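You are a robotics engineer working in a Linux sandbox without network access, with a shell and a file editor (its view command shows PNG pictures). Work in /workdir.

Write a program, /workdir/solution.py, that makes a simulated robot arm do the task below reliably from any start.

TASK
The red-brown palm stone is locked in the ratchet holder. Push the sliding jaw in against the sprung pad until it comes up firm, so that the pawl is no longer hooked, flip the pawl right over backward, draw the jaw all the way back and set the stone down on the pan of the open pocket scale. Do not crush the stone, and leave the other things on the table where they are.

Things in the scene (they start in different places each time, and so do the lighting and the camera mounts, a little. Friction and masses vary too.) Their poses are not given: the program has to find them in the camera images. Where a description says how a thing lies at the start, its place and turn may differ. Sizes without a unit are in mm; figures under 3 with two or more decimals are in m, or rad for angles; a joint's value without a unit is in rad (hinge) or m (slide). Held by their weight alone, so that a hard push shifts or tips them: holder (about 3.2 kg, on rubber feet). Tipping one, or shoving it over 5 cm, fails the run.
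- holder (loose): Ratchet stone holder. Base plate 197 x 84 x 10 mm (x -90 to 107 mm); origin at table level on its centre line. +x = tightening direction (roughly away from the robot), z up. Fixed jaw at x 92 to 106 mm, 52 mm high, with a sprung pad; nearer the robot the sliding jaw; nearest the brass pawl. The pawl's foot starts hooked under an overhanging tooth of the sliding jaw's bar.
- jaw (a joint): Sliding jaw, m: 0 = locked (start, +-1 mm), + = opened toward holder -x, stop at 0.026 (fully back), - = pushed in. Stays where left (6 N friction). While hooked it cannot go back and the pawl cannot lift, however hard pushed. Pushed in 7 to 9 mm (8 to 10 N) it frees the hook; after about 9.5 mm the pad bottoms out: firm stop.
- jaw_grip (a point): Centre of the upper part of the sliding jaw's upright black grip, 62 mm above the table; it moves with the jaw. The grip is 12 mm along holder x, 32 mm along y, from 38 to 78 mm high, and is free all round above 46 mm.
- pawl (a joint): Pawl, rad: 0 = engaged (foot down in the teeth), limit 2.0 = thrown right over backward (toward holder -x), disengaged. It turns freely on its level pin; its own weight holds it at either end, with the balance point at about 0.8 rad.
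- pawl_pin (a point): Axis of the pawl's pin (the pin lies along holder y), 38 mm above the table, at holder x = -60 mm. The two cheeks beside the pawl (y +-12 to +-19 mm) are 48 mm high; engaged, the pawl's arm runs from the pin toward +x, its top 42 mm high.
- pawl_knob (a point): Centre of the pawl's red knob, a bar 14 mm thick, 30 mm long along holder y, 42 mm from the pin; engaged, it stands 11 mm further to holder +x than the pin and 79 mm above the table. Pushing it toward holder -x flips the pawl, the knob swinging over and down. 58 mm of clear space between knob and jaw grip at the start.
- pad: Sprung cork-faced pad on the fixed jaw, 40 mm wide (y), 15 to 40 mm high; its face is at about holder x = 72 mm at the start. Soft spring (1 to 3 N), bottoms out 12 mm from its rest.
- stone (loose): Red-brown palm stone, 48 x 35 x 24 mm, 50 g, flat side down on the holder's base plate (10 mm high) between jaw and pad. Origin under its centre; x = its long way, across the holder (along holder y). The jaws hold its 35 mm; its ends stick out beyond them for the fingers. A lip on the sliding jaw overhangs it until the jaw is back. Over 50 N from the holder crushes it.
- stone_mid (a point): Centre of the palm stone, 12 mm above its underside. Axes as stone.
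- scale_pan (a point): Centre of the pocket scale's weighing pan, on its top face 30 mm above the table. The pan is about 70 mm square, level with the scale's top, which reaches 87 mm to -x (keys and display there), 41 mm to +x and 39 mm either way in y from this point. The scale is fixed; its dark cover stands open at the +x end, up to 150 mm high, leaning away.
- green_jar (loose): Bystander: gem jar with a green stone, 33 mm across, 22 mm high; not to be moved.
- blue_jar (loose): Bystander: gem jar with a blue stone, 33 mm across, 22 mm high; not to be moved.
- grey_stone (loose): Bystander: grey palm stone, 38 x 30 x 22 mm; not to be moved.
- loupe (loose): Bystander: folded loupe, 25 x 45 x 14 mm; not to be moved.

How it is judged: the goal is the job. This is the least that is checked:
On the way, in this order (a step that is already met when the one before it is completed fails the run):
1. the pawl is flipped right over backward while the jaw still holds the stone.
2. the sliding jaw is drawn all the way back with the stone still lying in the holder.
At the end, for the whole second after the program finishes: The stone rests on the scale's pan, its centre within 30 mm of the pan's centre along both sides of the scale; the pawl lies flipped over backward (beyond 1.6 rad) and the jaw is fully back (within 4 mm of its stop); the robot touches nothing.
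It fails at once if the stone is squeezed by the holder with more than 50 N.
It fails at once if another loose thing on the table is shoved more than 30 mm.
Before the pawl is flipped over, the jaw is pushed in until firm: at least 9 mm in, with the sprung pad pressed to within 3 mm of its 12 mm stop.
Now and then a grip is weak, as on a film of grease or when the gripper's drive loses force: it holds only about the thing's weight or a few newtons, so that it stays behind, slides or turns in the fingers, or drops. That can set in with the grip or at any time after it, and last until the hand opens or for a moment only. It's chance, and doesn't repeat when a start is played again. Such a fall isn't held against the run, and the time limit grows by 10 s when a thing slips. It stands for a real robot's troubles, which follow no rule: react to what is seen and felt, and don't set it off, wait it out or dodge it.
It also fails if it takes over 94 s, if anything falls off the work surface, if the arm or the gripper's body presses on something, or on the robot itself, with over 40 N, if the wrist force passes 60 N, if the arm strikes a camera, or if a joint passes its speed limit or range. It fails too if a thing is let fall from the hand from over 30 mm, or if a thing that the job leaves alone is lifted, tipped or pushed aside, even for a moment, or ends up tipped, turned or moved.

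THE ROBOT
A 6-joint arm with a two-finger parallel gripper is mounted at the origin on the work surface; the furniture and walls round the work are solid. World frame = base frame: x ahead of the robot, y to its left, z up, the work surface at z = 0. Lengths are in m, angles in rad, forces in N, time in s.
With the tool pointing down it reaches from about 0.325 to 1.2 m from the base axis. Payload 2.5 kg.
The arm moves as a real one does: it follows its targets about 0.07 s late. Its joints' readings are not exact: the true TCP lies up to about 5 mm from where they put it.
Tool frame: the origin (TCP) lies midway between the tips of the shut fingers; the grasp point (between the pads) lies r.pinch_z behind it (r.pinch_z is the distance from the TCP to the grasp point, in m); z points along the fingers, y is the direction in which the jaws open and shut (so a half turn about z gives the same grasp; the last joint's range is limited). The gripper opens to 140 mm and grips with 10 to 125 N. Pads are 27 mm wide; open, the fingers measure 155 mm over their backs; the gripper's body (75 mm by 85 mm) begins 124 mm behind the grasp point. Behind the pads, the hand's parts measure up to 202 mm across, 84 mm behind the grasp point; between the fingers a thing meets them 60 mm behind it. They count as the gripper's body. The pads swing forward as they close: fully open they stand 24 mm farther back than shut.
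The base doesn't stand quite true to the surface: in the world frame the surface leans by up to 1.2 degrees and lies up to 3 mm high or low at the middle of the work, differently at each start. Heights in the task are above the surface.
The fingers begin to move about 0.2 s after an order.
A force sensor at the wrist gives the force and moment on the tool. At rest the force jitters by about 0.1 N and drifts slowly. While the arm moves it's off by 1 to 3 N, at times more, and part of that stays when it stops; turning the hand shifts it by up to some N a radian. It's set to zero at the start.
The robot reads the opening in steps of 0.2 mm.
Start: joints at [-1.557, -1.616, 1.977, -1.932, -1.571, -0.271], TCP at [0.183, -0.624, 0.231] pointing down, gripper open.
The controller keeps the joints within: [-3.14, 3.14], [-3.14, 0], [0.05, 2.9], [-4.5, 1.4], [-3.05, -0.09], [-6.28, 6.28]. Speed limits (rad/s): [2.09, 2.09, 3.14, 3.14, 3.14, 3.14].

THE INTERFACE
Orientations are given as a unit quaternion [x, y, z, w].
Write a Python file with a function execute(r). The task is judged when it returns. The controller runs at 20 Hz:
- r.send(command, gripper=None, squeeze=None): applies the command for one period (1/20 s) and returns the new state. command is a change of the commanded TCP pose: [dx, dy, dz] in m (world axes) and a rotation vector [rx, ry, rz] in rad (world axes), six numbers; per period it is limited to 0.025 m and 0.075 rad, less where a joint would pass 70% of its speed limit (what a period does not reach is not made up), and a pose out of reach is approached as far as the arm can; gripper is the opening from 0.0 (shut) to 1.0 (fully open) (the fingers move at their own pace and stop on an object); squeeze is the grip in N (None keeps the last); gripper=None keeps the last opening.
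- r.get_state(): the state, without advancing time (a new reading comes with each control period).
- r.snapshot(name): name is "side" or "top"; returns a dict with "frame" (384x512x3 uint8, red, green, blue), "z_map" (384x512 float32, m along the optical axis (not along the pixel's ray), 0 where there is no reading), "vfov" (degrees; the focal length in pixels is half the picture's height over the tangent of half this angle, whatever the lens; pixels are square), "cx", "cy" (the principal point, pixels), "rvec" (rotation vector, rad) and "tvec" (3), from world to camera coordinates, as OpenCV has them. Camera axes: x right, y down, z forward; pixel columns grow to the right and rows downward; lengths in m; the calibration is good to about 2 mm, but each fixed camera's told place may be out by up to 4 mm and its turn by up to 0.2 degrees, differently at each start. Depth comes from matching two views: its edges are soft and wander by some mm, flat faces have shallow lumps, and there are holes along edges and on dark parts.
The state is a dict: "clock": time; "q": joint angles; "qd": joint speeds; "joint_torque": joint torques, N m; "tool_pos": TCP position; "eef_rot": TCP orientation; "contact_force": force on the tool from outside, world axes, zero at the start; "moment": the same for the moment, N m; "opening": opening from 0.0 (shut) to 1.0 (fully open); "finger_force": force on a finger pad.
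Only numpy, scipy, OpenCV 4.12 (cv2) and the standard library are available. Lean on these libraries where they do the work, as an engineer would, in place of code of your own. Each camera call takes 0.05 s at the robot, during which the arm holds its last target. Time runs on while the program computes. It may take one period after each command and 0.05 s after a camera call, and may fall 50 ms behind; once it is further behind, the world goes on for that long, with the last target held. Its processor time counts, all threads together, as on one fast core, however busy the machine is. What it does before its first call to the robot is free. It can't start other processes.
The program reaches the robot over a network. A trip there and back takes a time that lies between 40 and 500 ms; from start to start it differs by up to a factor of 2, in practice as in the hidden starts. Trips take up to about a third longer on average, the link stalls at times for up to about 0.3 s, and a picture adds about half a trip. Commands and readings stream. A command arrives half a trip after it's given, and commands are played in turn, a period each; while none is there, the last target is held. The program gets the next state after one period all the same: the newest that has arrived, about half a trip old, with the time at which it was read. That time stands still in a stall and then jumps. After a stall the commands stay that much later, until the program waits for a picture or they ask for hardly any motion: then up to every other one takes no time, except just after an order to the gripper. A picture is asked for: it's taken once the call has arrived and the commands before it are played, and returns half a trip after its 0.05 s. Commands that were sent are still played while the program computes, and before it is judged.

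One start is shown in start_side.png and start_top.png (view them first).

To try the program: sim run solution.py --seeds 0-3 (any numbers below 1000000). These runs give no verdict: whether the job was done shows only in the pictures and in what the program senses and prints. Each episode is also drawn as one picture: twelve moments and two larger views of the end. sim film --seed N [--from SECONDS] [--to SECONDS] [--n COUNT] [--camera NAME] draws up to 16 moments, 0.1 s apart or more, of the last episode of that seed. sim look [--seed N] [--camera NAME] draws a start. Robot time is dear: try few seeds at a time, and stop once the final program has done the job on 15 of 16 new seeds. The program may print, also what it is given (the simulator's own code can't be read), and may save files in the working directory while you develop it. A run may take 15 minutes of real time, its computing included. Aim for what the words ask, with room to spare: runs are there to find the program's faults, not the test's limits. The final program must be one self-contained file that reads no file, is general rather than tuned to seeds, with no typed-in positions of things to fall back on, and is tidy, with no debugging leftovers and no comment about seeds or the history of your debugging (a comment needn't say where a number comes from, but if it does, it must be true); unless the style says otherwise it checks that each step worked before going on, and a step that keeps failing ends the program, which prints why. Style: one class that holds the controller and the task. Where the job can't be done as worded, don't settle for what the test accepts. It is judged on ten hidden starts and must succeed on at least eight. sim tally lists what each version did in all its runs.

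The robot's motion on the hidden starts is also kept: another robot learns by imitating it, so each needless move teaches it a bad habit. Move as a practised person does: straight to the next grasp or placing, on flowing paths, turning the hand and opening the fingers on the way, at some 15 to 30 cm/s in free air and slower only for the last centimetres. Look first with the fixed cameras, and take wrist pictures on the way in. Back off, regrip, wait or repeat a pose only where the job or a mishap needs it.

View /workdir/start_side.png

View /workdir/start_top.png

```bash
cd /workdir; ls -la; sim --help; sim run --help; sim look --help; sim film --help; python3 -c "import numpy, scipy, cv2; print(numpy.__version__, scipy.__version__, cv2.__version__)"; nproc; pip list 2>/dev/null
```

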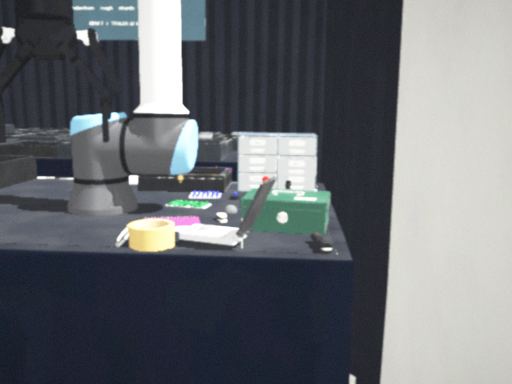

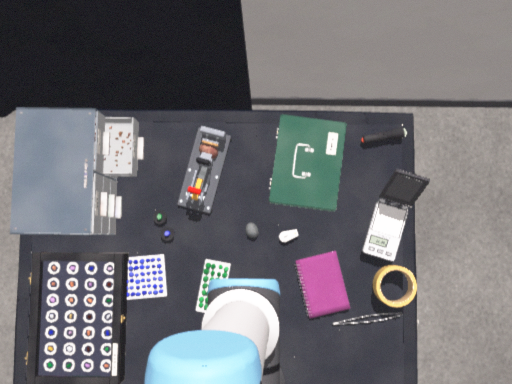

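```text
total 592
drwxr-xr-x  3 agent agent   4096 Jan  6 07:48 .
drwxr-xr-x 23 root  root    4096 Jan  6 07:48 ..
drwxr-xr-x  2 agent agent   4096 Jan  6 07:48 pics
-rw-r--r--  1 agent agent 282493 Jan  1  1970 start_side.png
-rw-r--r--  1 agent agent 307668 Jan  1  1970 start_top.png
usage: sim [-h] {run,look,film,tally} ...

positional arguments:
  {run,look,film,tally}

options:
  -h, --help            show this help message and exit
usage: sim run [-h] [--seeds SEEDS] [--film] program

positional arguments:
  program

options:
  -h, --help     show this help message and exit
  --seeds SEEDS
  --film
usage: sim look [-h] [--seed SEED] [--camera CAMERA]

options:
  -h, --help       show this help message and exit
  --seed SEED
  --camera CAMERA
usage: sim film [-h] [--seed SEED] [--from START] [--to STOP] [--n N]
                [--camera CAMERA]

options:
  -h, --help       show this help message and exit
  --seed SEED
  --from START
  --to STOP
  --n N
  --camera CAMERA
2.3.5 1.16.1 4.12.0
4
```

```bash
cd /workdir; mkdir -p data; cat > grab.py <<'E'
import numpy as np, pickle, time, os
def execute(r):
    print([a for a in dir(r) if not a.startswith('_')], r.pinch_z)
    s=r.get_state(); print(s)
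    out={'state':s}
    for k in range(3):
        out['top%d'%k]=r.snapshot('top'); print(r.get_state()['clock'])
    out['side']=r.snapshot('side')
    n=len(os.listdir('data'))
    pickle.dump(out,open('data/g%d_%d.pkl'%(n,int(time.time()*1000)%100000),'wb'))
    print({k:v for k,v in out['top0'].items() if k not in('frame','z_map')})
    print({k:v for k,v in out['side'].items() if k not in('frame','z_map')})
E
time sim run grab.py --seeds 0-7; ls data pics; sim tally
```

```text
seed 0: ran (2.81 s)
  peaks (forces smoothed over 0.04 s; joint_speed as a share of its limit): {'wrist_N': 0.03, 'joint_speed': 0.0}
  printed:
    ['Unreachable', 'get_state', 'pinch_z', 'send', 'snapshot'] 0.0188
    {'clock': 0.0, 'q': array([-1.55700137, -1.61630056,  1.97740247, -1.9318996 , -1.57080024,
           -0.2710036 ]), 'qd': array([ 0.00069521, -0.00035895, -0.00204563, -0.00044167, -0.00121755,
           -0.00021993]), 'joint_torque': array([-3.45275443e-01, -3.94165339e+01, -4.47964047e+01, -4.28982622e+00,
           -3.04950695e-03,  1.80656768e-03]), 'tool_pos': array([ 0.18262142, -0.62383132,  0.2312123 ]), 'eef_rot': array([ 8.00301232e-01, -5.99598147e-01, -1.13452736e-06,  1.73583134e-06]), 'contact_force': array([0., 0., 0.]), 'moment': array([-7.30502242e-05, -1.02783999e-03,  6.21751100e-04]), 'finger_force': 0.0, 'opening': 0.9995999999999998}
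    0.2583
    0.625
    1.0
    {'vfov': 36.78385327169922, 'cx': 264.43377577544817, 'cy': 186.96261091157976, 'rvec': array([ 2.17408513, -2.16612101,  0.08914611]), 'tvec': array([-0.03238383,  0.46691554,  1.35073521])}
    {'vfov': 42.5940864114813, 'cx': 260.06271379696926, 'cy': 195.69078069765666, 'rvec': array([ 1.71217127,  0.02634814, -0.05436109]), 'tvec': array([-0.43998499,  0.08095222,  1.39887105])}
seed 1: ran (2.65 s)
  peaks (forces smoothed over 0.04 s; joint_speed as a share of its limit): {'wrist_N': 0.05, 'joint_speed': 0.0}
  printed:
    ['Unreachable', 'get_state', 'pinch_z', 'send', 'snapshot'] 0.0188
    {'clock': 0.0, 'q': array([-1.55699969, -1.61629905,  1.97740019, -1.9319012 , -1.57079982,
           -0.27099926]), 'qd': array([-0.00021629,  0.00036046, -0.00149821, -0.00012687,  0.00202812,
            0.0015529 ]), 'joint_torque': array([ 7.23232195e-01, -4.03814696e+01, -4.45738212e+01, -4.26029523e+00,
            4.05100087e-02,  4.08211732e-03]), 'tool_pos': array([ 0.18262265, -0.62383294,  0.23121304]), 'eef_rot': array([ 8.00300435e-01, -5.99599211e-01, -2.43961062e-07,  2.54487127e-06]), 'contact_force': array([0., 0., 0.]), 'moment': array([0.01191325, 0.00794171, 0.00448904]), 'finger_force': 0.0, 'opening': 0.9995999999999998}
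    0.2417
    0.5333
    0.8417
    {'vfov': 36.78385327169922, 'cx': 264.43377577544817, 'cy': 186.96261091157976, 'rvec': array([ 2.17894822, -2.22080425,  0.06499175]), 'tvec': array([-0.04233351,  0.43653602,  1.3625035 ])}
    {'vfov': 42.5940864114813, 'cx': 260.06271379696926, 'cy': 195.69078069765666, 'rvec': array([ 1.75610567,  0.03637807, -0.07092304]), 'tvec': array([-0.43920388,  0.05655646,  1.40751261])}
seed 2: ran (2.58 s)
  peaks (forces smoothed over 0.04 s; joint_speed as a share of its limit): {'wrist_N': 0.04, 'joint_speed': 0.0}
  printed:
    ['Unreachable', 'get_state', 'pinch_z', 'send', 'snapshot'] 0.0188
    {'clock': 0.0, 'q': array([-1.55699742, -1.61629895,  1.9774012 , -1.93189979, -1.57080154,
           -0.27099782]), 'qd': array([-0.00097755, -0.0010257 ,  0.00136701,  0.00051443,  0.0009084 ,
           -0.00125737]), 'joint_torque': array([-5.93578239e-01, -3.92088168e+01, -4.48419561e+01, -4.29613629e+00,
           -1.18953047e-02, -3.37500474e-03]), 'tool_pos': array([ 0.18262343, -0.62383146,  0.23121214]), 'eef_rot': array([ 8.00300686e-01, -5.99598875e-01, -1.69752238e-06,  2.06702630e-06]), 'contact_force': array([0., 0., 0.]), 'moment': array([-0.00018288,  0.00173073,  0.00130514]), 'finger_force': 0.0, 'opening': 0.9995999999999998}
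    0.2667
    0.5667
    0.875
    {'vfov': 36.78385327169922, 'cx': 264.43377577544817, 'cy': 186.96261091157976, 'rvec': array([ 2.13381719, -2.19853308,  0.07974719]), 'tvec': array([-0.02992331,  0.45119293,  1.37267762])}
    {'vfov': 42.5940864114813, 'cx': 260.06271379696926, 'cy': 195.69078069765666, 'rvec': array([ 1.71254998,  0.03713709, -0.05222462]), 'tvec': array([-0.45457357,  0.08715499,  1.40576975])}
seed 3: ran (2.72 s)
  peaks (forces smoothed over 0.04 s; joint_speed as a share of its limit): {'wrist_N': 0.03, 'joint_speed': 0.0}
  printed:
    ['Unreachable', 'get_state', 'pinch_z', 'send', 'snapshot'] 0.0188
    {'clock': 0.0, 'q': array([-1.55699912, -1.61629927,  1.97739957, -1.93189984, -1.57079764,
           -0.27099994]), 'qd': array([-0.00089396,  0.00081328,  0.00022236,  0.00133621, -0.00029198,
           -0.00081365]), 'joint_torque': array([-9.72924325e-01, -3.98706384e+01, -4.46909193e+01, -4.27122138e+00,
           -4.80373241e-02, -6.01331155e-04]), 'tool_pos': array([ 0.18262379, -0.62383268,  0.23121342]), 'eef_rot': array([ 8.00300811e-01, -5.99598709e-01,  4.63838709e-07,  1.67458019e-06]), 'contact_force': array([0., 0., 0.]), 'moment': array([-0.00937864,  0.00146895,  0.00714957]), 'finger_force': 0.0, 'opening': 0.9995999999999998}
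    0.2583
    0.575
    0.975
    {'vfov': 36.78385327169922, 'cx': 264.43377577544817, 'cy': 186.96261091157976, 'rvec': array([ 2.15414865, -2.1821675 ,  0.09177248]), 'tvec': array([-0.03621377,  0.44696941,  1.36317574])}
    {'vfov': 42.5940864114813, 'cx': 260.06271379696926, 'cy': 195.69078069765666, 'rvec': array([1.73914961, 0.0741664 , 0.00761598]), 'tvec': array([-0.45710915,  0.02720592,  1.39952926])}
seed 4: ran (2.53 s)
  peaks (forces smoothed over 0.04 s; joint_speed as a share of its limit): {'wrist_N': 0.04, 'joint_speed': 0.0}
  printed:
    ['Unreachable', 'get_state', 'pinch_z', 'send', 'snapshot'] 0.0188
    {'clock': 0.0, 'q': array([-1.5569995 , -1.61629893,  1.97740079, -1.93189848, -1.57079944,
           -0.27100017]), 'qd': array([-0.00030991,  0.00036311, -0.00044137, -0.00078652, -0.00112225,
            0.00041596]), 'joint_torque': array([ 6.11506339e-01, -4.05888915e+01, -4.45355430e+01, -4.25363668e+00,
            2.05616369e-02, -2.43727740e-03]), 'tool_pos': array([ 0.18262289, -0.62383159,  0.23121224]), 'eef_rot': array([ 8.00300768e-01, -5.99598766e-01, -1.14483994e-06,  1.06403705e-06]), 'contact_force': array([0., 0., 0.]), 'moment': array([ 0.0016637 , -0.00311167,  0.01456108]), 'finger_force': 0.0, 'opening': 0.9995999999999998}
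    0.2417
    0.5583
    0.8417
    {'vfov': 36.78385327169922, 'cx': 264.43377577544817, 'cy': 186.96261091157976, 'rvec': array([ 2.15052362, -2.2183743 ,  0.10209191]), 'tvec': array([-0.03863931,  0.4750801 ,  1.34840708])}
    {'vfov': 42.5940864114813, 'cx': 260.06271379696926, 'cy': 195.69078069765666, 'rvec': array([ 1.73756796,  0.0519264 , -0.0272271 ]), 'tvec': array([-0.45806803,  0.07327523,  1.3950607 ])}
seed 5: ran (3.02 s)
  peaks (forces smoothed over 0.04 s; joint_speed as a share of its limit): {'wrist_N': 0.04, 'joint_speed': 0.0}
  printed:
    ['Unreachable', 'get_state', 'pinch_z', 'send', 'snapshot'] 0.0188
    {'clock': 0.0, 'q': array([-1.55699895, -1.61630065,  1.9774003 , -1.93190237, -1.57079913,
           -0.27100206]), 'qd': array([ 5.26802240e-04,  1.83505796e-03, -6.50965341e-04, -1.80463714e-03,
            7.75425139e-04, -2.32646584e-05]), 'joint_torque': array([-5.48145899e-01, -3.89515952e+01, -4.49050994e+01, -4.29991427e+00,
           -7.90876810e-03,  2.10071017e-03]), 'tool_pos': array([ 0.18262336, -0.62383308,  0.23121411]), 'eef_rot': array([ 8.00301498e-01, -5.99597792e-01,  8.40272477e-07,  3.38578520e-06]), 'contact_force': array([0., 0., 0.]), 'moment': array([-0.01401345, -0.00492869, -0.00119554]), 'finger_force': 0.0, 'opening': 0.9995999999999998}
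    0.425
    0.8333
    1.2167
    {'vfov': 36.78385327169922, 'cx': 264.43377577544817, 'cy': 186.96261091157976, 'rvec': array([ 2.14304667, -2.18468029,  0.09165261]), 'tvec': array([-0.03768896,  0.4579625 ,  1.36990824])}
    {'vfov': 42.5940864114813, 'cx': 260.06271379696926, 'cy': 195.69078069765666, 'rvec': array([ 1.71286286,  0.04724109, -0.07021399]), 'tvec': array([-0.43771579,  0.07253741,  1.41661488])}
seed 6: ran (3.43 s)
  peaks (forces smoothed over 0.04 s; joint_speed as a share of its limit): {'wrist_N': 0.04, 'joint_speed': 0.0}
  printed:
    ['Unreachable', 'get_state', 'pinch_z', 'send', 'snapshot'] 0.0188
    {'clock': 0.0, 'q': array([-1.55700156, -1.61630093,  1.97740041, -1.9319007 , -1.57080206,
           -0.2709983 ]), 'qd': array([-0.0010873 ,  0.00148743, -0.00041417, -0.00014106, -0.0009931 ,
            0.00043971]), 'joint_torque': array([ 4.70708558e-01, -4.00282512e+01, -4.46590764e+01, -4.26610518e+00,
            3.44819366e-02,  1.92734119e-03]), 'tool_pos': array([ 0.18262066, -0.6238329 ,  0.23121401]), 'eef_rot': array([ 8.00299587e-01, -5.99600342e-01, -7.79043887e-07,  3.68615008e-06]), 'contact_force': array([0., 0., 0.]), 'moment': array([ 0.00173328, -0.00937802,  0.00646649]), 'finger_force': 0.0, 'opening': 0.9995999999999998}
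    0.3583
    0.8583
    1.5083
    {'vfov': 36.78385327169922, 'cx': 264.43377577544817, 'cy': 186.96261091157976, 'rvec': array([ 2.20594758, -2.15638719,  0.06848177]), 'tvec': array([-0.06235137,  0.44568515,  1.38436213])}
    {'vfov': 42.5940864114813, 'cx': 260.06271379696926, 'cy': 195.69078069765666, 'rvec': array([ 1.7404138 ,  0.03683022, -0.04493481]), 'tvec': array([-0.44888908,  0.06600966,  1.41081307])}
seed 7: ran (2.77 s)
  peaks (forces smoothed over 0.04 s; joint_speed as a share of its limit): {'wrist_N': 0.04, 'joint_speed': 0.0}
  printed:
    ['Unreachable', 'get_state', 'pinch_z', 'send', 'snapshot'] 0.0188
    {'clock': 0.0, 'q': array([-1.55700098, -1.6162989 ,  1.97739999, -1.93190296, -1.57079946,
           -0.27100161]), 'qd': array([-0.00065296,  0.00010227, -0.00036973,  0.00084229,  0.00150908,
           -0.00096383]), 'joint_torque': array([-9.07483721e-01, -3.90227641e+01, -4.48835142e+01, -4.29112983e+00,
           -2.92476865e-02, -6.28689580e-03]), 'tool_pos': array([ 0.18262198, -0.62383393,  0.23121328]), 'eef_rot': array([ 8.00300756e-01, -5.99598782e-01,  4.49629092e-07,  3.15046675e-06]), 'contact_force': array([0., 0., 0.]), 'moment': array([ 0.01105129, -0.00385201, -0.0102037 ]), 'finger_force': 0.0, 'opening': 0.9995999999999998}
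    0.2917
    0.65
    1.025
    {'vfov': 36.78385327169922, 'cx': 264.43377577544817, 'cy': 186.96261091157976, 'rvec': array([ 2.16689133, -2.20274105,  0.10043539]), 'tvec': array([-0.06013989,  0.44420288,  1.34609853])}
    {'vfov': 42.5940864114813, 'cx': 260.06271379696926, 'cy': 195.69078069765666, 'rvec': array([ 1.6984159 ,  0.07094074, -0.01519746]), 'tvec': array([-0.44232696,  0.0574982 ,  1.41711458])}
8 run
data:
g0_27709.pkl
g1_28023.pkl
g2_28201.pkl
g3_28203.pkl
g4_34931.pkl
g5_35893.pkl
g6_36181.pkl
g7_36266.pkl

pics:
version 1, grab.py: 8 runs, on seeds 0-7; peak wrist force 0 N, highest fall 0 mm, largest shift of a thing to be left alone 0 mm
The program as it stands hasn't run.

real	0m17.692s
user	0m0.016s
sys	0m0.012s
```

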